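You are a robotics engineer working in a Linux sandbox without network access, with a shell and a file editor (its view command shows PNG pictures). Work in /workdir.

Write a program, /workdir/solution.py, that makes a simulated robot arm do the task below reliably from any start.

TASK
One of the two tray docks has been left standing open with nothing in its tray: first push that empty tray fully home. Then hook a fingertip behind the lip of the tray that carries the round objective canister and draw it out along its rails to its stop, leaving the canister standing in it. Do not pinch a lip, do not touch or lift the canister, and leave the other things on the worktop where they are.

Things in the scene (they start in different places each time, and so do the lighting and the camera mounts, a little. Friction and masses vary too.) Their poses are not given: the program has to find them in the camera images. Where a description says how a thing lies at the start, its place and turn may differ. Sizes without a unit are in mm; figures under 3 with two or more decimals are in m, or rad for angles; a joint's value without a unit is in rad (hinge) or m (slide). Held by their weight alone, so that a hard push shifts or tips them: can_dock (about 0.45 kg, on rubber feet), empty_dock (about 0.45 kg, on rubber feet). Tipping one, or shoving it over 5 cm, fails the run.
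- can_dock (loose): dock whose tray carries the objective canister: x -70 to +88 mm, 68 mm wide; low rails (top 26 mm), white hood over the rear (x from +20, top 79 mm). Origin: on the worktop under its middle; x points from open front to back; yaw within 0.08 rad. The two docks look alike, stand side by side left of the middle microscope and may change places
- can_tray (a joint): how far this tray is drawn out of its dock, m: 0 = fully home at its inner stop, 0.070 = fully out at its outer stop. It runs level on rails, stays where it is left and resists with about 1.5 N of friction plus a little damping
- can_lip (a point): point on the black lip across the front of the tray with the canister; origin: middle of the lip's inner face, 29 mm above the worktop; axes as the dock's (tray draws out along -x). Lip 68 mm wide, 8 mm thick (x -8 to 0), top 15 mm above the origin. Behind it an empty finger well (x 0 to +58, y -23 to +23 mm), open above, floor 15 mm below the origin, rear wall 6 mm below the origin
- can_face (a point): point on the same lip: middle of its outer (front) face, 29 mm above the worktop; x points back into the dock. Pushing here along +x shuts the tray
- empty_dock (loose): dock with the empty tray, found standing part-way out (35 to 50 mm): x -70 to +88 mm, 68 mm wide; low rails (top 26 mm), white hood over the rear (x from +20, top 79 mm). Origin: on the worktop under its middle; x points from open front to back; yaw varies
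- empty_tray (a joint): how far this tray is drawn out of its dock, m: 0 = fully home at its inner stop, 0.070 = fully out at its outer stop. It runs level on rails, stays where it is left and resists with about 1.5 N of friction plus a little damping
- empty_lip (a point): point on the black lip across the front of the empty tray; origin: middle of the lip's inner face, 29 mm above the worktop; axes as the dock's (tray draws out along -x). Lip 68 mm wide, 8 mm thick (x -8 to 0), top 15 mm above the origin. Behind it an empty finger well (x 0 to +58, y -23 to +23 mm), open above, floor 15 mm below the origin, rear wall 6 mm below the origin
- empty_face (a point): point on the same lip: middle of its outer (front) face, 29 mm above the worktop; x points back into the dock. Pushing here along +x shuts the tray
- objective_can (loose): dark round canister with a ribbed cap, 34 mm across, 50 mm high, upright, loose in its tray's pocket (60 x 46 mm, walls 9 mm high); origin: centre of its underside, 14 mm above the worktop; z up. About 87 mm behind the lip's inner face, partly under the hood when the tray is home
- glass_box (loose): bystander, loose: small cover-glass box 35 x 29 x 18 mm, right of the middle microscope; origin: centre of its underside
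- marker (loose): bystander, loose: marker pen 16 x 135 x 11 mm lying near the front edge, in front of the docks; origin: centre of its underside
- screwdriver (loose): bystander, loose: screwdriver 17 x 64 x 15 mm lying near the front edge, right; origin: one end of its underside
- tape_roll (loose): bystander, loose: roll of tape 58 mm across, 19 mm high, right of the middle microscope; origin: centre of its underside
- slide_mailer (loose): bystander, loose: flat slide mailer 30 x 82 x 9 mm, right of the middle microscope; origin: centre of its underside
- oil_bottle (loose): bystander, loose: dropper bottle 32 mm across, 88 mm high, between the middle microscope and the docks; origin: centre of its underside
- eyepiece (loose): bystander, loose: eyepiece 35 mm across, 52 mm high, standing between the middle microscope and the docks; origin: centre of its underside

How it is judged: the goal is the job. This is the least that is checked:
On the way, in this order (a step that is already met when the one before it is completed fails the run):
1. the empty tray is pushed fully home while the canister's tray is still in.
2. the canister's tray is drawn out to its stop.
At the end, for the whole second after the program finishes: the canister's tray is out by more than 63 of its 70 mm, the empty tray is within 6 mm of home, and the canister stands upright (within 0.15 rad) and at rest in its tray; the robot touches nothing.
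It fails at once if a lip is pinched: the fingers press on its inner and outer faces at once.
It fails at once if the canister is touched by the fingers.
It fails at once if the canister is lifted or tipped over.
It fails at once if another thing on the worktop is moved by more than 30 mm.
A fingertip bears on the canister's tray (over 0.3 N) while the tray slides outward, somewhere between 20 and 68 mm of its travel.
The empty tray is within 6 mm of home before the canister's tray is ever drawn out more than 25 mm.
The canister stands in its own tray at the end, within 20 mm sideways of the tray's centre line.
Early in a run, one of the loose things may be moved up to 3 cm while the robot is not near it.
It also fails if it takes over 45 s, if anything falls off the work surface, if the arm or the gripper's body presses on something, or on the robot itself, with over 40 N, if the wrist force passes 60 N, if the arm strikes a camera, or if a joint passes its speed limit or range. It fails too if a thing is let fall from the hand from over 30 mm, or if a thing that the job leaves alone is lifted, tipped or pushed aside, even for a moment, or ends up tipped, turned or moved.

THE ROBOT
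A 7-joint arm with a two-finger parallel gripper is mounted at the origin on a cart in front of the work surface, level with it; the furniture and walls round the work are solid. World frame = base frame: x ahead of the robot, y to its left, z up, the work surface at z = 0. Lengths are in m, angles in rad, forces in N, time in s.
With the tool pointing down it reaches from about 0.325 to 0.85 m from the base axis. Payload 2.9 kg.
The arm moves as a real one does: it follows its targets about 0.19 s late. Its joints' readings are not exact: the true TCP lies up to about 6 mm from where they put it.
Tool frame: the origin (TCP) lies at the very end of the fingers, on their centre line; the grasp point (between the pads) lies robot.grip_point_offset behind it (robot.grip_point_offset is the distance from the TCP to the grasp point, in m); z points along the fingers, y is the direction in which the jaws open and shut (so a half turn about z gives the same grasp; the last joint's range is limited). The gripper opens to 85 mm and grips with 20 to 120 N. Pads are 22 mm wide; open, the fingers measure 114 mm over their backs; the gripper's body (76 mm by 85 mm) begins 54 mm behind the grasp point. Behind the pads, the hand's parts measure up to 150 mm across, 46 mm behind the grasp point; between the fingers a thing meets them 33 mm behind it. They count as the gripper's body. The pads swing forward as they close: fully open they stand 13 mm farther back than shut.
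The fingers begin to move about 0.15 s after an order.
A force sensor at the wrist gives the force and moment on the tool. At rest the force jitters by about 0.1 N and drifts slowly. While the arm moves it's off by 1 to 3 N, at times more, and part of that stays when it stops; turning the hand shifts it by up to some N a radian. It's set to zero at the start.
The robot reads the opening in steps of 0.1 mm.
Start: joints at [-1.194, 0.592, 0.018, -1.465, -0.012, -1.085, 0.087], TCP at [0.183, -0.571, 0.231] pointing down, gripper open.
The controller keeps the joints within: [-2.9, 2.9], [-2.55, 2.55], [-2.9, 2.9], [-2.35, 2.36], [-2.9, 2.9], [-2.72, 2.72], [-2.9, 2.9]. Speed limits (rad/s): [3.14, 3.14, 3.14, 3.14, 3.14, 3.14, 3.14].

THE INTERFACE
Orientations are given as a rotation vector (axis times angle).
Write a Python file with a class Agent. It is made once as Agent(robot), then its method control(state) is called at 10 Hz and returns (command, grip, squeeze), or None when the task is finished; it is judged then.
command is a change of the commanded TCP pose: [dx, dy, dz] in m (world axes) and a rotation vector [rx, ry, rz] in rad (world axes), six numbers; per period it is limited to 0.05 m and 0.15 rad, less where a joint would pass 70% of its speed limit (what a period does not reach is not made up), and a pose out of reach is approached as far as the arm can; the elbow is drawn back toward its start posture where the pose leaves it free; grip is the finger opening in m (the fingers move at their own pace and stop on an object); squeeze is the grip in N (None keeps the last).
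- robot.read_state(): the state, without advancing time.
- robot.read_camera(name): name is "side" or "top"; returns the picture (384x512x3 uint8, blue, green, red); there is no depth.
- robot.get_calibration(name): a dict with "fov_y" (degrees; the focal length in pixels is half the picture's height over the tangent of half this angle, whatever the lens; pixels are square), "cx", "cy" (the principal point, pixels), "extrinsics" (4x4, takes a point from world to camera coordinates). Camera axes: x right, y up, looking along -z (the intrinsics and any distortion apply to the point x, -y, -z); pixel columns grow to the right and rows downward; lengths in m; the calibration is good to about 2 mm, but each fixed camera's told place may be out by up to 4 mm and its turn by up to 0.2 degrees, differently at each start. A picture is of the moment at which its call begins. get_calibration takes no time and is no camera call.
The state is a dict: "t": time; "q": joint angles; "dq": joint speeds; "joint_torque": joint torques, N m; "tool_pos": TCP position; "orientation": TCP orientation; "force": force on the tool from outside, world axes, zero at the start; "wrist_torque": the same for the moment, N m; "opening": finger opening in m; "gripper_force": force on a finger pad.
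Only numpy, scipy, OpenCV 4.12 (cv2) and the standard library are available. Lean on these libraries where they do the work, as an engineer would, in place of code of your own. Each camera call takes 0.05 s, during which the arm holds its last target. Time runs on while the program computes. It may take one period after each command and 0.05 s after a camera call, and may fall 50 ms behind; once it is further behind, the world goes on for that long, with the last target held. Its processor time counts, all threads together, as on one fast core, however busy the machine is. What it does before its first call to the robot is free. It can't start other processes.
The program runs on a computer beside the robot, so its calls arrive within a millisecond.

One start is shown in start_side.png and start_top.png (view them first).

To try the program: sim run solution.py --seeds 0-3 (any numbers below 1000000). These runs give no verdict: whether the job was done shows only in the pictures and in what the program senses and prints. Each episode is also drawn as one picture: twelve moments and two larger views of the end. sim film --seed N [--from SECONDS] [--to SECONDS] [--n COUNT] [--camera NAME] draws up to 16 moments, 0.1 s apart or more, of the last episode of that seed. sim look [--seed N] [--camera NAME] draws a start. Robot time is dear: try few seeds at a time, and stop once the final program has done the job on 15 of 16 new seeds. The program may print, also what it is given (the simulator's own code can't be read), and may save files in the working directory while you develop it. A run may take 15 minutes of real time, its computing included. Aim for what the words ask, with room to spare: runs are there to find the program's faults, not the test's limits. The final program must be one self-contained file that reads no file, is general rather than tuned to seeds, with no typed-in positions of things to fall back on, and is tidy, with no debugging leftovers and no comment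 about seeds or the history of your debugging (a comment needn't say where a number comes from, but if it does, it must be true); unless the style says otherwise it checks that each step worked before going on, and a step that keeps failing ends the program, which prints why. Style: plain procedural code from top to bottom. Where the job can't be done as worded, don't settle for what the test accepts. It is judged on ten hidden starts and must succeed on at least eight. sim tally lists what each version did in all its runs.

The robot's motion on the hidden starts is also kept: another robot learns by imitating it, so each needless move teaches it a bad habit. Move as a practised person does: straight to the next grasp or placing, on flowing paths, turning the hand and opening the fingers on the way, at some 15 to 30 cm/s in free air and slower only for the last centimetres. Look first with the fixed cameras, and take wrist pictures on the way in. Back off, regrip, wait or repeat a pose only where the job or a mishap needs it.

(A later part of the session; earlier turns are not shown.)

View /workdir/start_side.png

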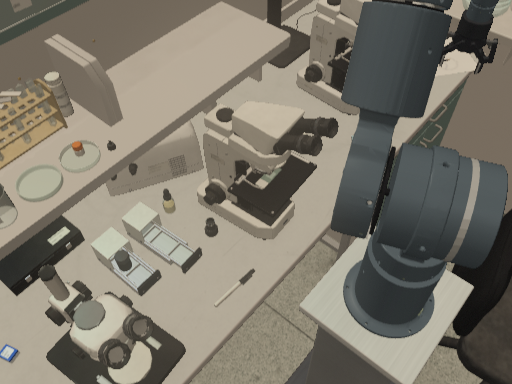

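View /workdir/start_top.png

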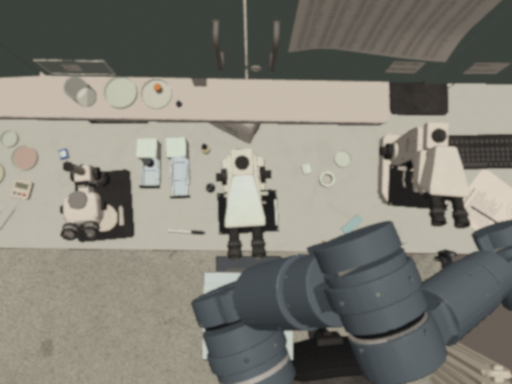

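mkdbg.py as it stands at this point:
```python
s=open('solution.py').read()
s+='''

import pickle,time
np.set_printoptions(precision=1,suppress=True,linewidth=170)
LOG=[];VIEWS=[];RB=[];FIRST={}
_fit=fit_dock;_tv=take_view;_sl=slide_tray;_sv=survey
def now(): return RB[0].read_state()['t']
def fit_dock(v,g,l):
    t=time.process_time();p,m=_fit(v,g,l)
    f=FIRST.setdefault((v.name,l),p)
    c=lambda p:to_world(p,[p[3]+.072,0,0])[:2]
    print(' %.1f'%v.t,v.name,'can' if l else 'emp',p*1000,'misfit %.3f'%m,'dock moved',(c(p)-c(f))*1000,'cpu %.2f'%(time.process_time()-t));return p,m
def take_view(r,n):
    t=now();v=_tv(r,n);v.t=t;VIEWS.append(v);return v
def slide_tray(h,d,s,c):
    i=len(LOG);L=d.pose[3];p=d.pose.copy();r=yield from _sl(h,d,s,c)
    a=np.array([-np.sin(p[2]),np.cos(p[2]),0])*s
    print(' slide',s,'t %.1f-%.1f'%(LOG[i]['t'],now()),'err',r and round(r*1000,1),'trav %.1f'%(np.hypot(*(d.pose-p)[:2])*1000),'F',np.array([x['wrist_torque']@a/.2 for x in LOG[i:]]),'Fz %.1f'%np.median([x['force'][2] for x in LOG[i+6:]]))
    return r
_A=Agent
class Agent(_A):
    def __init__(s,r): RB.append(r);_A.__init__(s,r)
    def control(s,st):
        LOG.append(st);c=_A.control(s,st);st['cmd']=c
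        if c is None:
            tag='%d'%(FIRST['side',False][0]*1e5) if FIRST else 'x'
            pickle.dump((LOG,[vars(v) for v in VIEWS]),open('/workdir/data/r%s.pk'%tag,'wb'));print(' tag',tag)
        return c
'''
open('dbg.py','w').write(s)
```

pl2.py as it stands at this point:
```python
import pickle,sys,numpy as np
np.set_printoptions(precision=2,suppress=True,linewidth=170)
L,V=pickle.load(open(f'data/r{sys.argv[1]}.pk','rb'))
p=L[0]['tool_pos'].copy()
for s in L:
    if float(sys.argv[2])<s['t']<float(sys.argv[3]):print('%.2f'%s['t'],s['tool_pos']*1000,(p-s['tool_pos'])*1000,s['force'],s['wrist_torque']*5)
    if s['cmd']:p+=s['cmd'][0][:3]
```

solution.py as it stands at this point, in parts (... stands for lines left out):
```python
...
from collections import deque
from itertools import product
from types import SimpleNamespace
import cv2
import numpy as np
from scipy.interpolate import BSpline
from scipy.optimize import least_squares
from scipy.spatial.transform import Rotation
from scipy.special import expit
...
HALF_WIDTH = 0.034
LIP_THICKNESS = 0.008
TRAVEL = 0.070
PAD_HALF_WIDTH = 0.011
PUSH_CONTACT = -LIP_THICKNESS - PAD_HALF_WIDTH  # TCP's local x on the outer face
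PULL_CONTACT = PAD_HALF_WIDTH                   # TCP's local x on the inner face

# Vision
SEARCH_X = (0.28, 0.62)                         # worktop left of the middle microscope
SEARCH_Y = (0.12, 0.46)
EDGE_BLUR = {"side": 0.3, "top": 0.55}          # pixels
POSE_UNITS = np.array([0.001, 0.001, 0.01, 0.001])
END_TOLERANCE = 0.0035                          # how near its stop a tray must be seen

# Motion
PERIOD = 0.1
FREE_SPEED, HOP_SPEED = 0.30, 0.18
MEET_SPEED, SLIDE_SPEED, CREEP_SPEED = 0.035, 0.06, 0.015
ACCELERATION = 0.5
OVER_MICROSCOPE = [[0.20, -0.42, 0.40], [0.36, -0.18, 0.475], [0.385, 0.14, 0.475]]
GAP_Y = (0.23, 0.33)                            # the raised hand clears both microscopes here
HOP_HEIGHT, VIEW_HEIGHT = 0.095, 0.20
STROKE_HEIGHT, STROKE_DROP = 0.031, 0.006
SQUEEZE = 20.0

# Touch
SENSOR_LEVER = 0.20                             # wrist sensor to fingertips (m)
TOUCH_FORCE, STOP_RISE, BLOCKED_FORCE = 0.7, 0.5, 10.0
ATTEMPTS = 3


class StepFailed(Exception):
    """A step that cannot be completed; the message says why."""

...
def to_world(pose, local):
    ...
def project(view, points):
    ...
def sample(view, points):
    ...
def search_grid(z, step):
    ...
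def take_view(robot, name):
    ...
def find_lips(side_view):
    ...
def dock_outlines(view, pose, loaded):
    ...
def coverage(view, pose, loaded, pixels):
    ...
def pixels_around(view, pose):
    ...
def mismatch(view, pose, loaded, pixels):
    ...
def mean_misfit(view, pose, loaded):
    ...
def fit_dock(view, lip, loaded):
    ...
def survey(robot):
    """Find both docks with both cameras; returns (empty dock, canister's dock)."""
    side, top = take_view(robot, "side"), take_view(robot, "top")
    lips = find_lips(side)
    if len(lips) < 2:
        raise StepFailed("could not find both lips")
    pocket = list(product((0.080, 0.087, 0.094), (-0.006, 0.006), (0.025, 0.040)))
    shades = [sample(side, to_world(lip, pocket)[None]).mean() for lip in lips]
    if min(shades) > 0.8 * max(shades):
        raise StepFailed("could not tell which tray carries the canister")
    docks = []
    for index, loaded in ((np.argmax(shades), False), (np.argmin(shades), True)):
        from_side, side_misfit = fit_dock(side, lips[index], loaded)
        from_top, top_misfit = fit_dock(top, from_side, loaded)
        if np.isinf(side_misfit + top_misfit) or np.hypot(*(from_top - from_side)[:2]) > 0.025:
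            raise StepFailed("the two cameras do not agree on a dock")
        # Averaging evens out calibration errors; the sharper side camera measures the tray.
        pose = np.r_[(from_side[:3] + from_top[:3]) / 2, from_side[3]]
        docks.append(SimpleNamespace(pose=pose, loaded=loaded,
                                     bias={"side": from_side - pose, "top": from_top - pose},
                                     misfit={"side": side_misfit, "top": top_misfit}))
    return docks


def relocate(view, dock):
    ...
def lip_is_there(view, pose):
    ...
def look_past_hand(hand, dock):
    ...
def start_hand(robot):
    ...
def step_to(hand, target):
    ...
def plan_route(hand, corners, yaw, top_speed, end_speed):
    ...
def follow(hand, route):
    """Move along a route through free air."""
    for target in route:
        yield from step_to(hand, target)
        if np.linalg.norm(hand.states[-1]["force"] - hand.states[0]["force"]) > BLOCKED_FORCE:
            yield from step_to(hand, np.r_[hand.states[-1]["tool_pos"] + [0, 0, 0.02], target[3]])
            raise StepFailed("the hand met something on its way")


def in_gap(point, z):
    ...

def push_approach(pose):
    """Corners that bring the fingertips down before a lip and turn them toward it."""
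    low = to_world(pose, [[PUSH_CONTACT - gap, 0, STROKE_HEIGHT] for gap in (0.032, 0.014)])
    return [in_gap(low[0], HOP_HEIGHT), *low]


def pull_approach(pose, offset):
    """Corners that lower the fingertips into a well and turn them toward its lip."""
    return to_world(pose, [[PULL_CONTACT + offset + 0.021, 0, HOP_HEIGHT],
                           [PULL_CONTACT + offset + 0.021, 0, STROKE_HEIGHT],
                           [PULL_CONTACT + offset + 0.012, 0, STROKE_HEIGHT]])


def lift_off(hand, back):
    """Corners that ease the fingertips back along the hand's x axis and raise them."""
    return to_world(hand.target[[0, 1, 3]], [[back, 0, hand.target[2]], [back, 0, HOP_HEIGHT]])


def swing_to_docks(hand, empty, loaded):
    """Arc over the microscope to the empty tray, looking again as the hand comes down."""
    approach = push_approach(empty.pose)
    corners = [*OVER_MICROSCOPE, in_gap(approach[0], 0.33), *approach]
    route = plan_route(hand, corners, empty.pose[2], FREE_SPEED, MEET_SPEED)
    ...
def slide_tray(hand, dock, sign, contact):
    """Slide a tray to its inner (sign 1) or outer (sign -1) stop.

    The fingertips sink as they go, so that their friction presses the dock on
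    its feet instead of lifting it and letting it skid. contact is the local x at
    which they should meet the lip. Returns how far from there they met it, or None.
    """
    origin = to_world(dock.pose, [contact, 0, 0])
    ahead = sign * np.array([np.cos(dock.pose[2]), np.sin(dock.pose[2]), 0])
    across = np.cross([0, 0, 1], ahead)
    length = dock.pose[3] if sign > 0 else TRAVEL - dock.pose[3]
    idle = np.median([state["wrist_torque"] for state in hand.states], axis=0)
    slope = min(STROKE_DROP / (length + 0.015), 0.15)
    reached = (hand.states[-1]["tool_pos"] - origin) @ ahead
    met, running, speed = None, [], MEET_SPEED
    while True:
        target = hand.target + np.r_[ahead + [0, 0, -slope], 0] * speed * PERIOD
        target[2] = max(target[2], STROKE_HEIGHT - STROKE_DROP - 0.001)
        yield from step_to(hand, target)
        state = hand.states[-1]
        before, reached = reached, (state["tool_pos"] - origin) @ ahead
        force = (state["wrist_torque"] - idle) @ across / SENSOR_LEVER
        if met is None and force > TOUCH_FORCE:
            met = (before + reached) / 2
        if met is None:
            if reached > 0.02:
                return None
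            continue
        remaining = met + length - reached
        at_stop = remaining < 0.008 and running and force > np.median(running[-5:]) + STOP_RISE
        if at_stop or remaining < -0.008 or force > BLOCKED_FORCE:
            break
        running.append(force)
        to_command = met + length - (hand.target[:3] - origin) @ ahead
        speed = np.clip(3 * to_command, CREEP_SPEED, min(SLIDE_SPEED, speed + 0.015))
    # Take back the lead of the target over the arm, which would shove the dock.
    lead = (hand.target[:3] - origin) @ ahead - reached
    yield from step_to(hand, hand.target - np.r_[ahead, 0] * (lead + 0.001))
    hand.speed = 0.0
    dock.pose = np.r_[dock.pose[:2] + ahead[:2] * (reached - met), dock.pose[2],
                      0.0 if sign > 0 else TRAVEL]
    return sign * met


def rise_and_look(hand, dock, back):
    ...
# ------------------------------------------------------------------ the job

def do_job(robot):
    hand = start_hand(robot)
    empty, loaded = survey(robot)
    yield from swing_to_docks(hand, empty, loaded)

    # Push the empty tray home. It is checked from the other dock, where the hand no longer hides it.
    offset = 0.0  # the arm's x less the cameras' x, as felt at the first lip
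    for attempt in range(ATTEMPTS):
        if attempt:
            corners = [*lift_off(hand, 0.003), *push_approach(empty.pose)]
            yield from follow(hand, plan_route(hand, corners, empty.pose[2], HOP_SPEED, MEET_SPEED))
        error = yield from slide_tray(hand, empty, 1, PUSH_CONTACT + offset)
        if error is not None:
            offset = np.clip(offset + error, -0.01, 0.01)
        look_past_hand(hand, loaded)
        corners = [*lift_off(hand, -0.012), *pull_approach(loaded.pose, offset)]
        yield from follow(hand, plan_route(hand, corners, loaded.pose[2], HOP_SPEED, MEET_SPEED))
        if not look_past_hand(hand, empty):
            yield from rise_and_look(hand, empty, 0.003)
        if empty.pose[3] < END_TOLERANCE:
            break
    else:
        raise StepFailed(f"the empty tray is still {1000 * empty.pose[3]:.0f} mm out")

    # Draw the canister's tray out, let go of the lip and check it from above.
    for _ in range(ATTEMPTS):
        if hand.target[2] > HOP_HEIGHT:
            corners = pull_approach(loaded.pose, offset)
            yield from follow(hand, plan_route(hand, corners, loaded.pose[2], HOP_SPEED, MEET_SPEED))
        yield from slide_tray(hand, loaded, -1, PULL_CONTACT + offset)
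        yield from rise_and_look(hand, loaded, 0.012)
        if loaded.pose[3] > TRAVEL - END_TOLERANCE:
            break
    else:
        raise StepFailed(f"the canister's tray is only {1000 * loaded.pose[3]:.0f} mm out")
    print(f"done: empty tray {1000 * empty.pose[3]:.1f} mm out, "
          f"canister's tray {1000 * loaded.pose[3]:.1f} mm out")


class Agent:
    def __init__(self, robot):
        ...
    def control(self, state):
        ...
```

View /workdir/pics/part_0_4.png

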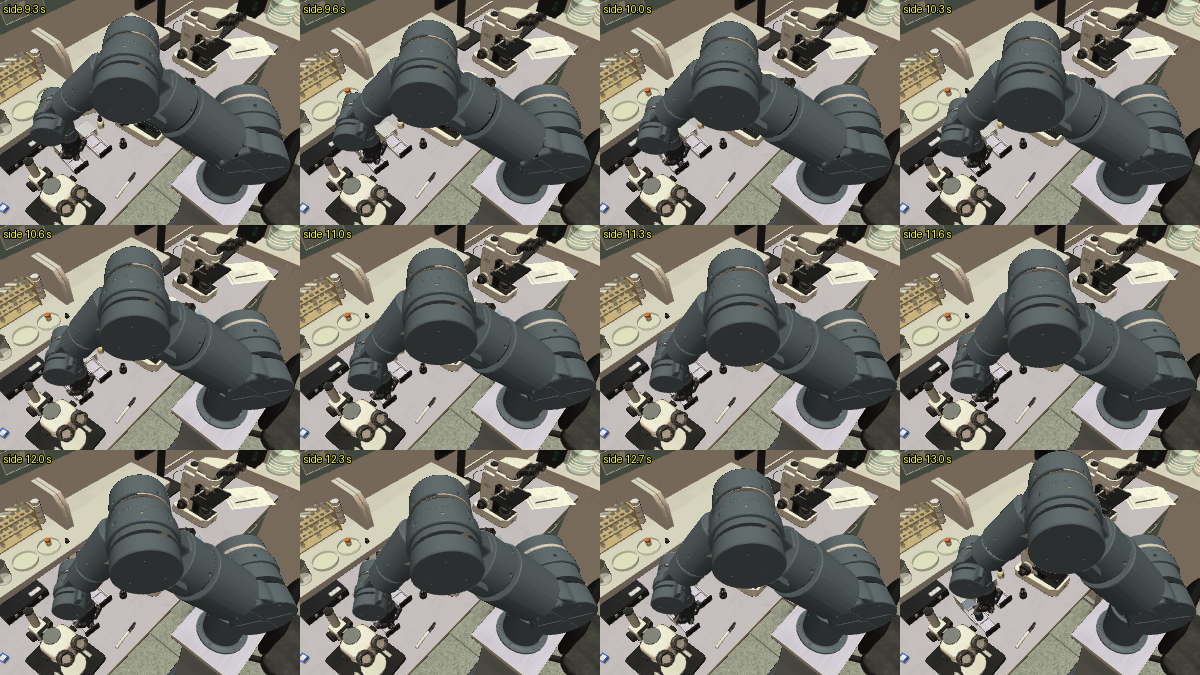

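```bash
cd /workdir; python - <<'E'
s=open('solution.py').read()
s=s.replace("MEET_SPEED, SLIDE_SPEED, CREEP_SPEED = 0.035, 0.06, 0.015","MEET_SPEED, SLIDE_SPEED, CREEP_SPEED = 0.025, 0.06, 0.015")
s=s.replace('''    """Corners that lower the fingertips into a well and turn them toward its lip."""
    return to_world(pose, [[PULL_CONTACT + offset + 0.021, 0, HOP_HEIGHT],
                           [PULL_CONTACT + offset + 0.021, 0, STROKE_HEIGHT],
                           [PULL_CONTACT + offset + 0.012, 0, STROKE_HEIGHT]])''','''    """Corners that lower the fingertips into a well and turn them toward its lip.

    The arm dips and bobs up again as it turns; the run-up lets that pass before the lip is met.
    """
    return to_world(pose, [[PULL_CONTACT + offset + 0.023, 0, HOP_HEIGHT],
                           [PULL_CONTACT + offset + 0.023, 0, STROKE_HEIGHT],
                           [PULL_CONTACT + offset + 0.017, 0, STROKE_HEIGHT]])''')
s=s.replace("STROKE_HEIGHT, STROKE_DROP = 0.031, 0.006","STROKE_HEIGHT, STROKE_DROP = 0.032, 0.007")
s=s.replace("remaining < -0.008","remaining < -0.010")
s=s.replace("for gap in (0.032, 0.014)","for gap in (0.028, 0.011)")
open('solution.py','w').write(s)
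E
python mkdbg.py; cp dbg.py dbg2.py; cat >> dbg2.py <<'E'
_st=step_to;N=[0]
def step_to(h,t):
    N[0]+=1
    if now()>10.4 and N[0]%3==0 and t[2]<.06: take_view(h.robot,'top');take_view(h.robot,'side')
    yield from _st(h,t)
E
sim run dbg2.py --seeds 2; python pl2.py 42339 9 14
```

```text
seed 2: ran (15.16 s, 0.21 s of it while the program computed)
  peaks (forces smoothed over 0.04 s; joint_speed as a share of its limit): {'wrist_N': 5.89, 'joint_speed': 0.23}
  printed:
     0.0 side emp [423.4 340.6 127.   46.4] misfit 0.034 dock moved [0. 0.] cpu 0.06
     0.1 top emp [424.  335.  123.1  43.4] misfit 0.020 dock moved [0. 0.] cpu 0.11
     0.0 side can [469.3 250.8 -62.6   0.6] misfit 0.037 dock moved [0. 0.] cpu 0.09
     0.1 top can [469.9 244.  -63.7  -1.3] misfit 0.020 dock moved [0. 0.] cpu 0.09
     3.8 side emp [423.4 340.6 127.1  46.4] misfit 0.034 dock moved [0. 0.] cpu 0.07
     3.8 side can [469.3 250.8 -62.4   0.5] misfit 0.037 dock moved [-0.  0.] cpu 0.05
     4.5 side emp [423.4 340.6 127.2  46.4] misfit 0.032 dock moved [0. 0.] cpu 0.06
     slide 1 t 5.6-7.4 err -6.7 trav 47.9 F [-0.2  0.1  0.   1.7  1.6  1.9  1.8  1.8  2.1  1.8  1.7  1.6  1.7  1.7  1.6  1.7  1.9  3.8  3.5] Fz 1.1
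     7.4 top can [469.9 244.1 -63.8  -1.2] misfit 0.021 dock moved [0. 0.] cpu 0.04
     9.3 side emp [471.8 344.7 145.2   1.1] misfit 0.029 dock moved [ 3.3 -0.4] cpu 0.07
     slide -1 t 9.4-12.5 err 0.3 trav 72.5 F [-0.   0.1 -0.  -0.  -0.  -0.   0.   1.8  1.8  1.9  1.9  1.9  1.8  1.4  1.9  1.9  1.4  1.9  1.6  1.4  1.6  1.5  1.4  1.5  1.6  2.6  2.4] Fz 0.5
     13.8 side can [396.4 256.4 -64.6  69.7] misfit 0.044 dock moved [-3.9  0.9] cpu 0.07
    done: empty tray 1.1 mm out, canister's tray 69.7 mm out
     tag 42339
seed 2 drawn, picture: /workdir/pics/film_13_2.png
1 run
9.06 [494.2  246.47  65.52] [  1.58  -0.66 -22.79] [-0.13  1.53  0.44] [-0.22  0.05 -0.05]
9.16 [496.01 247.14  53.13] [ -2.27  -1.21 -18.59] [-0.05  1.84 -0.81] [ 0.05 -0.05 -0.06]
9.26 [497.54 247.07  42.56] [ -6.71  -0.95 -10.56] [ 0.77  2.81 -0.72] [ 0.11 -0.3  -0.01]
9.41 [493.17 243.07  33.83] [-4.84  3.21 -2.04] [-0.49  1.82 -0.44] [-0.38  0.07 -0.09]
9.51 [490.9  244.08  33.09] [-5.06  2.35 -1.51] [-0.16  1.84  0.18] [-0.07 -0.06 -0.01]
9.61 [487.45 245.06  31.86] [-4.1   1.53 -0.48] [-0.31  2.03 -0.26] [-0.12  0.05 -0.04]
9.71 [484.11 245.5   30.99] [-3.26  1.25  0.18] [ 0.14  1.87 -0.01] [-0.07  0.03 -0.04]
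9.81 [480.91 245.61  30.04] [-2.56  1.3   0.93] [-0.23  2.13 -0.32] [-0.08  0.05 -0.02]
9.91 [477.93 245.65  29.16] [-2.08  1.42  1.59] [-0.25  1.86 -0.12] [-0.07  0.01 -0.01]
10.01 [475.02 245.59  28.33] [-1.66  1.64  2.22] [-0.38  2.27  0.17] [-0.07 -0.   -0.06]
10.11 [473.19 245.76  28.61] [-2.32  1.62  1.73] [ 1.37  1.48 -1.86] [-0.57 -1.72 -0.02]
10.21 [471.16 246.36  29.66] [-4.28  1.27  0.35] [ 1.28  1.58 -1.62] [-0.59 -1.75 -0.07]
10.31 [468.46 246.91  30.23] [-7.07  1.07 -0.67] [ 1.86  1.72 -1.68] [-0.46 -1.86 -0.05]
10.41 [464.15 247.33  30.2 ] [-8.75  1.04 -1.14] [1.54 1.66 0.27] [-0.57 -1.86  0.01]
10.51 [458.88 247.71  30.04] [-9.47  1.03 -1.48] [1.77 1.74 1.85] [-0.52 -1.88 -0.05]
10.61 [452.93 248.26  29.6 ] [-9.51  0.87 -1.54] [1.79 1.63 1.56] [-0.44 -1.77 -0.05]
10.81 [443.16 249.03  28.74] [-5.72  0.47 -1.18] [1.21 2.48 1.43] [ 0.03 -1.45 -0.06]
10.91 [440.39 249.16  28.4 ] [-8.94  0.72 -1.34] [2.05 1.97 2.01] [ 0.06 -1.95 -0.09]
11.01 [434.8  249.39  27.75] [-9.34  0.87 -1.18] [1.79 2.53 1.82] [ 0.46 -1.91 -0.09]
11.21 [425.07 249.98  27.16] [-5.6   0.66 -1.09] [1.29 2.48 1.48] [ 0.46 -1.46 -0.1 ]
11.31 [422.3  250.16  26.88] [-7.19  0.76 -1.17] [1.72 2.34 1.34] [ 0.28 -1.92 -0.06]
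11.41 [417.32 250.32  26.3 ] [-5.26  0.8  -0.85] [1.4  2.45 1.  ] [ 0.33 -1.65 -0.07]
11.61 [411.35 250.68  25.95] [-1.43  0.57 -0.67] [0.95 2.56 0.43] [ 0.08 -1.4  -0.07]
11.71 [410.26 250.74  25.83] [-1.84  0.6  -0.67] [1.44 2.28 0.5 ] [ 0.04 -1.59 -0.12]
11.81 [408.49 250.8   25.59] [-1.56  0.64 -0.56] [1.45 2.21 0.51] [ 0.2  -1.54 -0.04]
12.01 [405.95 250.96  25.41] [-0.52  0.57 -0.51] [1.22 2.26 0.47] [ 0.1  -1.43 -0.07]
12.11 [405.22 251.02  25.36] [-1.29  0.6  -0.58] [1.38 2.33 0.08] [ 0.03 -1.54 -0.03]
12.21 [403.83 251.08  25.22] [-1.4   0.64 -0.57] [1.59 2.16 0.04] [ 0.11 -1.61 -0.06]
12.41 [401.77 251.29  25.13] [-0.84  0.53 -0.6 ] [ 2.15  2.08 -0.23] [-0.26 -2.56 -0.03]
12.51 [400.93 251.34  25.06] [ 1.87  0.36 -0.53] [ 2.16  1.71 -0.18] [-0.23 -2.41  0.01]
12.61 [400.62 251.3   25.04] [5.79 0.17 0.44] [ 1.12  2.2  -0.01] [ 0.18 -1.36 -0.06]
12.81 [401.05 251.33  25.2 ] [ 9.92 -0.15  6.03] [-1.08  1.66  0.05] [-0.26  0.32 -0.08]
12.91 [403.54 252.77  26.97] [10.3  -1.78 15.88] [-0.5   2.81 -0.72] [ 0.1   0.09 -0.12]
13.01 [406.53 251.6   33.59] [ 8.24 -0.66 25.9 ] [-0.07  2.36 -1.1 ] [-0.12 -0.11 -0.07]
13.11 [409.95 250.95  46.97] [ 4.83 -0.01 33.9 ] [ 0.53  2.14 -0.63] [-0.15 -0.12 -0.1 ]
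13.21 [412.09 250.29  65.21] [ 2.69  0.65 41.72] [-0.09  2.14 -1.04] [ 0.05  0.03 -0.06]
13.31 [413.72 248.05  87.64] [ 1.06  2.88 46.47] [-0.    2.82 -0.65] [-0.11 -0.1  -0.06]
13.41 [414.51 247.7  113.35] [ 0.26  3.24 43.31] [-0.5   2.19 -0.56] [-0.03  0.01 -0.02]
13.51 [415.14 248.15 138.85] [-0.36  2.78 35.68] [0.07 2.5  0.55] [-0.15 -0.03 -0.09]
13.61 [415.27 248.32 160.62] [-0.49  2.62 27.09] [-0.57  1.32  0.51] [-0.1   0.02 -0.02]
13.71 [415.09 248.22 177.58] [-0.31  2.72 18.6 ] [-0.71  1.87  0.27] [-0.11  0.05 -0.04]
13.81 [414.92 248.   189.78] [-0.14  2.93 10.22] [-0.39  1.83  0.71] [-0.17  0.02  0.01]
```

```bash
cd /workdir; python - <<'E'
import pickle,numpy as np,cv2,solution as S
from types import SimpleNamespace as N
L,V=pickle.load(open('data/r42339.pk','rb'));V=[N(**v) for v in V]
T=[v for v in V if v.name=='top'];ref=T[0]
pose=np.array([.4699,.244,-.0637,0])
uv=S.project(ref,S.to_world(pose,[[.14,-.01,.079]]))[0].astype(int)
tpl=ref.grey[uv[1]-12:uv[1]+6,uv[0]-10:uv[0]+14]
for v in T:
    W=np.float32([[1,0,uv[0]-10],[0,1,uv[1]-12]])
    try:
        c,W=cv2.findTransformECC(tpl,v.grey,W,cv2.MOTION_TRANSLATION,(3,100,1e-6),None,1);print('%.1f'%v.t,round(c,2),((W[:,2]-[uv[0]-10,uv[1]-12])*3.4).round(1))
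    except Exception as e: print('x')
im=[cv2.resize(np.clip(v.grey[190:290,120:220]*170,0,255).astype('u1'),None,fx=4,fy=4,interpolation=2) for v in V if v.name=='side' and v.t>9]
im=(im+[im[0]*0]*12)[:12]
cv2.imwrite('a.png',np.vstack([np.hstack(im[i:i+4]) for i in(0,4,8)]))
E
```

View /workdir/a.png

```text
0.1 1.0 [0. 0.]
7.4 1.0 [-0.  0.]
10.6 1.0 [-0.2  1.6]
11.0 1.0 [-0.4  1.6]
11.4 0.99 [-1.   1.7]
11.8 0.99 [-1.1  2. ]
12.2 0.99 [-1.1  2.1]
12.6 0.99 [-1.3  3.6]
```

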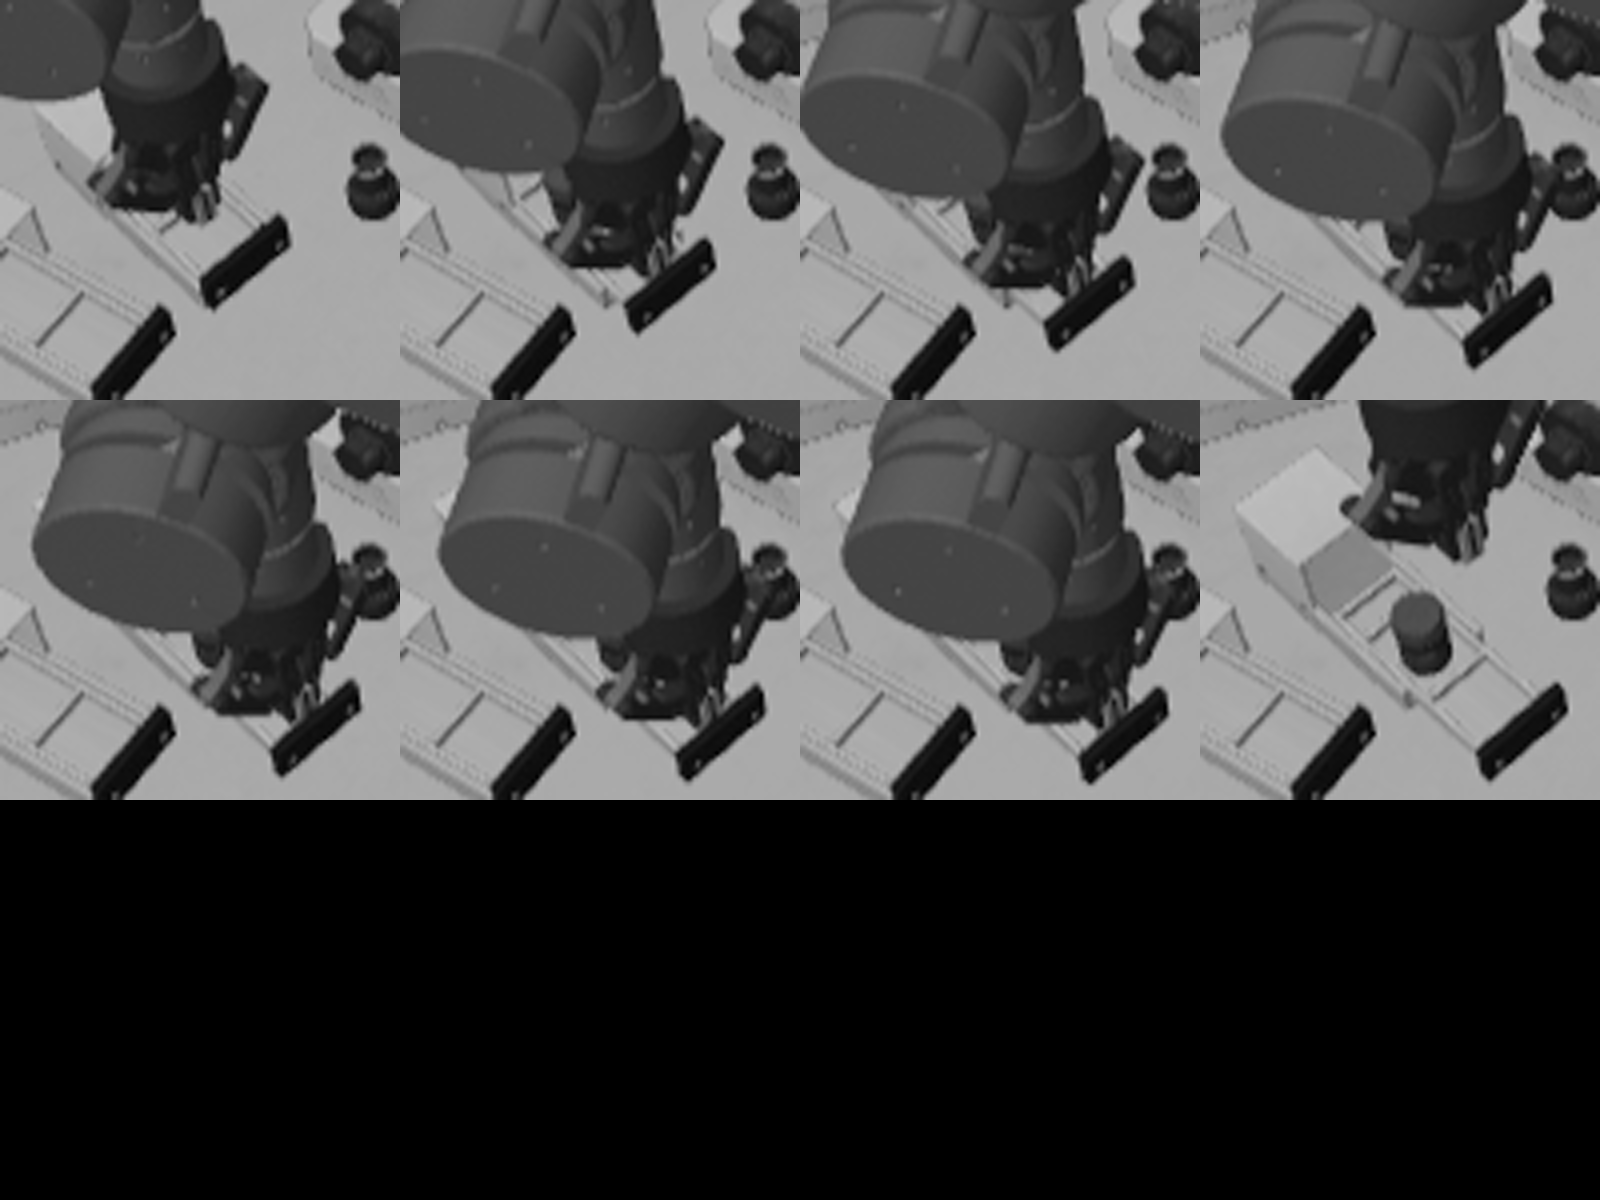

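```bash
cd /workdir; python - <<'E'
s=open('solution.py').read()
a=s.index("def pull_approach(");b=s.index("def lift_off(")
s=s[:a]+'''def pull_approach(pose, offset):
    """Corners that lower the fingertips into a well and turn them toward its lip.

    The shoulder reverses here, which makes the hand bob up. Ending in a small
    scoop brings that on at once, before it could lift the tray by its lip.
    """
    gaps_and_heights = ((0.023, HOP_HEIGHT), (0.023, SCOOP_HEIGHT),
                        (0.020, SCOOP_HEIGHT), (0.015, STROKE_HEIGHT))
    return to_world(pose, [[PULL_CONTACT + offset + gap, 0, z] for gap, z in gaps_and_heights])


'''+s[b:]
s=s.replace("STROKE_HEIGHT, STROKE_DROP = 0.032, 0.007","STROKE_HEIGHT, STROKE_DROP, SCOOP_HEIGHT = 0.032, 0.007, 0.026")
s=s.replace("0.025, 0.06, 0.015","0.025, 0.06, 0.012")
open('solution.py','w').write(s)
E
python mkdbg.py; sim run dbg.py --seeds 4-6; python pl2.py 40703 9 13
```

```text
seed 4: ran (15.16 s, 0.11 s of it while the program computed)
  peaks (forces smoothed over 0.04 s; joint_speed as a share of its limit): {'wrist_N': 5.13, 'joint_speed': 0.26}
  printed:
     0.0 side emp [407.  244.9 -45.3  48.5] misfit 0.034 dock moved [0. 0.] cpu 0.09
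     0.1 top emp [405.8 248.  -51.4  46.5] misfit 0.018 dock moved [0. 0.] cpu 0.05
     0.0 side can [477.6 363.4 -65.5  -0.8] misfit 0.045 dock moved [0. 0.] cpu 0.06
     0.1 top can [476.8 367.  -77.9  -0.8] misfit 0.024 dock moved [0. 0.] cpu 0.06
     3.6 side emp [407.  244.9 -45.4  48.5] misfit 0.034 dock moved [-0. -0.] cpu 0.04
     3.6 side can [477.6 363.4 -65.3  -0.8] misfit 0.044 dock moved [-0.  0.] cpu 0.05
     4.3 side emp [407.  244.9 -45.4  48.5] misfit 0.032 dock moved [-0. -0.] cpu 0.07
     slide 1 t 5.4-7.5 err 0.2 trav 48.6 F [-0.8 -0.7 -0.6 -0.6 -0.8 -0.5  1.2  1.   1.   1.4  1.2  1.2  1.2  1.   0.9  0.9  1.   1.   0.9  0.9  2.1  2.8] Fz 1.3
     7.5 side can [477.6 363.5 -65.1  -0.9] misfit 0.042 dock moved [-0.1  0. ] cpu 0.05
     9.8 top emp [455.6 242.9 -32.6  -2.7] misfit 0.018 dock moved [ 0.8 -1.3] cpu 0.05
     slide -1 t 9.9-12.5 err -0.4 trav 72.3 F [0.4 0.6 0.7 0.7 0.6 0.6 0.6 2.4 2.5 2.5 2.5 2.5 2.5 2.5 2.4 2.5 2.4 2.4 2.2 2.2 2.2 2.2 2.2 2.2 2.2 2.8 2.9] Fz 0.5
     13.8 side can [406.9 369.2 -73.8  68.5] misfit 0.051 dock moved [-1.7  0.1] cpu 0.07
    done: empty tray -0.7 mm out, canister's tray 68.5 mm out
     tag 40703
seed 5: ran (14.71 s, 0.16 s of it while the program computed)
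  peaks (forces smoothed over 0.04 s; joint_speed as a share of its limit): {'wrist_N': 4.73, 'joint_speed': 0.24}
  printed:
     0.0 side emp [ 421.6  263.3 -121.6   42.9] misfit 0.044 dock moved [0. 0.] cpu 0.07
     0.1 top emp [ 423.6  260.9 -124.5   40. ] misfit 0.019 dock moved [0. 0.] cpu 0.08
     0.0 side can [429.3 351.5 -34.4  -0.5] misfit 0.053 dock moved [0. 0.] cpu 0.07
     0.1 top can [431.5 349.6 -41.2  -1.8] misfit 0.022 dock moved [0. 0.] cpu 0.06
     3.7 side emp [ 421.6  263.3 -121.6   42.9] misfit 0.044 dock moved [-0. -0.] cpu 0.06
     3.7 side can [429.3 351.5 -34.3  -0.5] misfit 0.052 dock moved [-0.  0.] cpu 0.06
     4.3 side emp [ 421.6  263.3 -121.6   42.9] misfit 0.042 dock moved [-0. -0.] cpu 0.06
     slide 1 t 5.5-7.4 err -1.5 trav 42.9 F [0.4 0.6 0.6 0.6 0.6 2.2 2.2 2.3 2.7 2.5 2.4 2.3 2.2 2.1 2.2 2.1 2.2 2.2 3.7 3.6] Fz 1.1
     7.4 side can [429.3 351.6 -34.4  -0.6] misfit 0.049 dock moved [-0.1  0. ] cpu 0.04
     9.3 top emp [ 467.7  253.  -106.5   -1.5] misfit 0.018 dock moved [ 3.  -1.4] cpu 0.05
     slide -1 t 9.5-12.2 err -0.4 trav 73.1 F [-0.7 -0.7 -0.6 -0.5 -0.6 -0.6 -0.6  1.   1.2  1.2  1.2  1.2  1.1  1.2  1.2  1.2  1.2  1.2  1.   1.   0.9  0.9  0.9  0.8  0.8  1.   1.7  1.5] Fz 0.4
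     13.4 side can [357.  354.7 -40.5  69.2] misfit 0.058 dock moved [-2.7 -0.1] cpu 0.06
    done: empty tray 1.3 mm out, canister's tray 69.2 mm out
     tag 42164
seed 6: ran (14.67 s, 0.12 s of it while the program computed)
  peaks (forces smoothed over 0.04 s; joint_speed as a share of its limit): {'wrist_N': 7.36, 'joint_speed': 0.22}
  printed:
     0.0 side emp [457.5 347.7   3.7  39.4] misfit 0.049 dock moved [0. 0.] cpu 0.05
     0.1 top emp [453.5 344.2  11.6  33.8] misfit 0.020 dock moved [0. 0.] cpu 0.12
     0.0 side can [476.5 251.  -25.2   0.7] misfit 0.055 dock moved [0. 0.] cpu 0.06
     0.1 top can [472.6 247.5 -11.5  -1.1] misfit 0.021 dock moved [0. 0.] cpu 0.05
     3.7 side emp [457.5 347.7   3.7  39.4] misfit 0.048 dock moved [0. 0.] cpu 0.05
     3.7 side can [476.5 251.  -25.    0.7] misfit 0.055 dock moved [-0. -0.] cpu 0.05
     4.4 side emp [457.5 347.7   3.7  39.5] misfit 0.046 dock moved [-0.  0.] cpu 0.04
     slide 1 t 5.5-7.2 err -3.6 trav 39.1 F [0.8 0.8 0.9 0.9 2.4 2.6 2.6 2.6 2.6 2.8 2.6 2.5 2.5 2.5 2.5 2.5 3.4 6.1] Fz 0.9
     7.2 top can [472.6 247.5 -11.6  -1. ] misfit 0.024 dock moved [0. 0.] cpu 0.04
     9.3 side emp [497.4 345.3  24.    0.3] misfit 0.046 dock moved [ 0.8 -1.1] cpu 0.05
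     slide -1 t 9.4-12.1 err 1.9 trav 73.0 F [-1.  -0.8 -0.7 -0.8 -0.8 -0.8  0.9  0.9  1.   1.   1.   1.   0.9  1.   1.   0.9  0.9  0.7  0.7  0.7  0.7  0.7  0.7  0.7  0.7  0.7  1.9  1.8] Fz 0.7
     13.3 side can [403.9 252.2 -21.8  71. ] misfit 0.075 dock moved [-2.4 -0.1] cpu 0.06
    done: empty tray 0.3 mm out, canister's tray 71.0 mm out
     tag 45751
seed 4 drawn, picture: /workdir/pics/film_16_4.png
seed 5 drawn, picture: /workdir/pics/film_16_5.png
seed 6 drawn, picture: /workdir/pics/film_16_6.png
3 run
9.06 [496.84 341.13  93.26] [ 12.74  19.31 -20.3 ] [ 4.42 -1.11  0.84] [-0.13 -0.69  0.22]
9.16 [503.65 350.21  85.72] [  7.69  12.56 -23.41] [ 4.18 -1.46  0.61] [-0.15 -0.61  0.24]
9.26 [507.01 355.67  75.28] [  4.3    7.14 -27.02] [ 5.19 -1.38  0.64] [-0.06 -0.88  0.24]
9.36 [505.98 357.07  61.04] [  5.07   5.76 -25.07] [ 4.27 -1.84  0.65] [-0.27 -0.48  0.21]
9.46 [507.5  359.24  46.41] [  3.07   3.63 -17.91] [ 4.46 -1.62  0.18] [-0.21 -0.73  0.21]
9.56 [507.39 360.29  34.96] [ 2.36  2.64 -8.95] [ 4.34 -1.97 -0.29] [-0.27 -0.62  0.25]
9.66 [507.55 361.94  28.88] [-0.97  1.21 -0.48] [ 4.56 -1.89 -0.35] [-0.27 -0.67  0.2 ]
9.76 [507.96 364.73  28.53] [-4.58 -1.35  3.47] [ 4.19 -2.05  0.07] [-0.33 -0.68  0.17]
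9.91 [502.86 366.32  26.95] [-1.97 -2.77  4.85] [ 3.33 -1.27 -0.49] [-0.04 -0.39  0.2 ]
10.01 [500.59 363.81  28.04] [-2.19 -0.07  3.56] [ 4.38 -1.92  0.2 ] [-0.32 -0.61  0.24]
10.11 [499.18 363.5   30.27] [-3.27  0.41  1.12] [ 4.32 -1.65 -0.21] [-0.24 -0.64  0.19]
10.21 [496.96 363.95  31.53] [-3.55  0.14 -0.34] [ 4.61 -1.25  0.17] [-0.25 -0.64  0.17]
10.31 [494.28 363.99  31.65] [-3.37  0.28 -0.67] [ 4.36 -1.73 -0.11] [-0.24 -0.61  0.22]
10.41 [491.66 363.95  31.42] [-3.24  0.5  -0.64] [ 3.89 -1.55 -0.38] [-0.26 -0.62  0.18]
10.51 [489.12 364.02  31.21] [-3.19  0.61 -0.63] [ 3.98 -1.68 -0.2 ] [-0.27 -0.53  0.25]
10.61 [486.85 364.18  31.09] [-3.41  0.62 -0.72] [ 6.2  -1.91 -0.21] [-0.75 -2.31  0.27]
10.71 [484.81 364.28  31.09] [-5.37  0.81 -1.05] [ 6.27 -1.9   0.14] [-0.46 -2.45  0.21]
10.81 [481.66 364.45  30.98] [-7.7   1.03 -1.39] [ 6.24 -2.29  1.56] [-0.59 -2.42  0.26]
10.91 [477.05 364.75  30.54] [-9.07  1.15 -1.43] [ 6.08 -2.01  1.86] [-0.67 -2.47  0.22]
11.01 [471.28 365.18  30.01] [-9.29  1.15 -1.4 ] [ 5.98 -1.88  1.9 ] [-0.86 -2.4   0.28]
11.11 [465.27 365.67  29.54] [-9.26  1.09 -1.41] [ 6.01 -2.33  1.68] [-0.97 -2.4   0.24]
11.21 [459.3  366.18  29.06] [-9.28  1.01 -1.43] [ 5.92 -2.33  1.68] [-0.98 -2.39  0.28]
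11.31 [453.33 366.67  28.56] [-9.29  0.95 -1.41] [ 6.04 -2.28  1.51] [-0.91 -2.38  0.26]
11.41 [447.3  367.06  28.  ] [-9.25  0.99 -1.34] [ 5.92 -1.9   1.23] [-0.93 -2.41  0.27]
11.51 [441.3  367.45  27.46] [-9.24  1.02 -1.29] [ 6.43 -1.89  0.79] [-0.87 -2.39  0.25]
11.61 [435.31 367.84  26.93] [-7.66  0.94 -1.12] [ 5.76 -2.24  0.73] [-0.89 -2.34  0.22]
11.71 [429.91 368.27  26.51] [-5.36  0.73 -0.95] [ 6.05 -1.95  0.51] [-0.85 -2.19  0.23]
11.81 [425.9  368.61  26.22] [-3.51  0.55 -0.84] [ 5.92 -2.09  0.69] [-0.81 -2.16  0.19]
11.91 [423.07 368.77  25.97] [-2.2   0.5  -0.71] [ 5.42 -2.17  0.46] [-0.65 -2.12  0.17]
12.01 [421.06 368.86  25.75] [-1.39  0.5  -0.59] [ 5.77 -2.12  0.37] [-0.61 -2.12  0.25]
12.11 [419.57 368.92  25.59] [-1.1   0.52 -0.53] [ 5.75 -1.95  0.2 ] [-0.51 -2.17  0.29]
12.21 [418.31 368.98  25.47] [-1.04  0.55 -0.51] [ 5.5  -1.68  0.14] [-0.36 -2.14  0.21]
12.31 [417.07 369.05  25.38] [-0.99  0.56 -0.52] [ 5.73 -1.86  0.09] [-0.36 -2.16  0.23]
12.41 [415.84 369.13  25.3 ] [-0.96  0.57 -0.53] [ 5.9  -2.01  0.14] [-0.51 -2.73  0.23]
12.51 [414.93 369.26  25.29] [ 1.94  0.29 -0.53] [ 6.65 -1.93 -0.14] [-0.38 -2.92  0.23]
12.61 [414.62 369.28  25.24] [ 5.39 -0.33  0.22] [ 5.52 -1.28  0.05] [-0.08 -1.81  0.2 ]
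12.71 [414.6  369.36  25.26] [ 9.8  -3.29  4.87] [ 5.84 -1.5  -0.07] [-0.34 -2.34  0.2 ]
12.81 [415.19 368.58  25.44] [12.19 -7.96 14.19] [ 3.92 -1.05 -0.81] [ 0.   -0.45  0.22]
12.91 [419.18 363.87  31.24] [  9.55 -10.88  22.06] [ 4.31 -2.05 -0.47] [-0.27 -0.66  0.25]
```

```bash
cd /workdir; python - <<'E'
s=open('solution.py').read()
def rep(a,b):
    global s
    assert a in s,a
    s=s.replace(a,b)
rep('''        docks.append(SimpleNamespace(pose=pose, loaded=loaded,
                                     bias={"side": from_side - pose, "top": from_top - pose},
''','''        offset = np.r_[(from_side - pose)[:3], 0.0]
        docks.append(SimpleNamespace(pose=pose, loaded=loaded, bias={"side": offset, "top": -offset},
''')
rep("END_TOLERANCE = 0.0035 ","END_TOLERANCE = 0.003  ")
rep("0.7, 0.5, 10.0","0.7, 0.4, 15.0")
rep('''    """Move along a route through free air."""
''','''    """Move along a route through free air."""
    most = np.linalg.norm(hand.states[-1]["force"]) + BLOCKED_FORCE
''')
rep('''np.linalg.norm(hand.states[-1]["force"] - hand.states[0]["force"]) > BLOCKED_FORCE''','''np.linalg.norm(hand.states[-1]["force"]) > most''')
rep("at_stop = remaining < 0.008 and running and force > np.median(running[-5:]) + STOP_RISE","at_stop = remaining < 0.008 and len(running) > 1 and force > np.median(running[-5:]) + STOP_RISE")
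rep("    # Push the empty tray home. It is checked from the other dock, where the hand no longer hides it.","    # Push the empty tray home. It is checked once the hand is at the other dock and out of the way.")
open('solution.py','w').write(s)
E
python mkdbg.py; cp dbg.py dbg2.py; cat >> dbg2.py <<'E'
_s2=slide_tray;C={1:0,-1:0}
def slide_tray(h,d,s,c):
    C[s]+=1
    if C[s]==1: d.pose[3]+=-s*.022
    return (yield from _s2(h,d,s,c))
E
sim run dbg2.py --seeds 7
```

```text
seed 7: ran (25.36 s, 0.16 s of it while the program computed)
  peaks (forces smoothed over 0.04 s; joint_speed as a share of its limit): {'wrist_N': 10.41, 'joint_speed': 0.23}
  printed:
     0.0 side emp [398.6 356.   -2.5  47.2] misfit 0.039 dock moved [0. 0.] cpu 0.07
     0.1 top emp [398.9 349.8   1.3  44.4] misfit 0.020 dock moved [0. 0.] cpu 0.12
     0.0 side can [395.7 254.2 -45.2  -0.3] misfit 0.051 dock moved [0. 0.] cpu 0.06
     0.1 top can [396.  249.1 -44.9  -1.8] misfit 0.016 dock moved [0. 0.] cpu 0.08
     3.8 side emp [398.5 356.   -2.5  47.2] misfit 0.038 dock moved [-0.1  0. ] cpu 0.04
     3.8 side can [395.7 254.2 -45.1  -0.3] misfit 0.050 dock moved [-0. -0.] cpu 0.04
     4.4 side emp [398.5 356.   -2.4  47.2] misfit 0.036 dock moved [-0.  0.] cpu 0.04
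     slide 1 t 5.6-8.2 err -1.4 trav 36.0 F [0.2 0.4 0.3 0.4 0.4 1.6 2.1 2.1 2.  2.  2.  2.  1.9 2.  2.  2.  2.  2.  2.  1.8 2.  1.9 2.  2.  2.  2.  1.8] Fz 1.1
     8.2 top can [396.  249.1 -44.7  -1.7] misfit 0.017 dock moved [0. 0.] cpu 0.03
     10.2 side emp [434.9 355.5   1.   11. ] misfit 0.039 dock moved [ 0.1 -0.2] cpu 0.04
     slide 1 t 12.1-13.5 err 1.5 trav 10.9 F [0.5 0.3 0.4 0.5 0.4 0.4 2.  1.9 1.9 1.9 1.9 1.9 2.  6.1 6.2] Fz 1.5
     13.5 top can [396.  249.1 -45.   -1.8] misfit 0.016 dock moved [0. 0.] cpu 0.04
     15.5 side emp [446.7 355.2   4.4  -0.4] misfit 0.039 dock moved [ 0.5 -0.2] cpu 0.05
     slide -1 t 15.7-18.7 err -0.4 trav 60.3 F [-0.5 -0.4 -0.3 -0.3 -0.4 -0.4 -0.3  1.3  1.3  1.4  1.5  1.5  1.4  1.4  1.3  1.2  1.1  1.1  1.1  1.1  1.1  1.1  1.1  1.1  1.1  1.1  1.   1.1  1.   1.   1. ] Fz 0.9
     19.9 side can [334.8 256.7 -44.2  60.9] misfit 0.071 dock moved [ 0.3 -0.1] cpu 0.08
     slide -1 t 21.5-22.8 err -0.5 trav 9.4 F [-0.4 -0.6 -0.3 -0.3 -0.4 -0.4 -0.4  1.4  1.3  1.2  1.1  1.3  2.4  2.2] Fz 0.1
     24.0 side can [324.1 257.  -42.4  69.6] misfit 0.072 dock moved [-1.8  0. ] cpu 0.06
    done: empty tray -0.4 mm out, canister's tray 69.6 mm out
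     tag 39855
seed 7 drawn, picture: /workdir/pics/film_17_7.png
1 run
```

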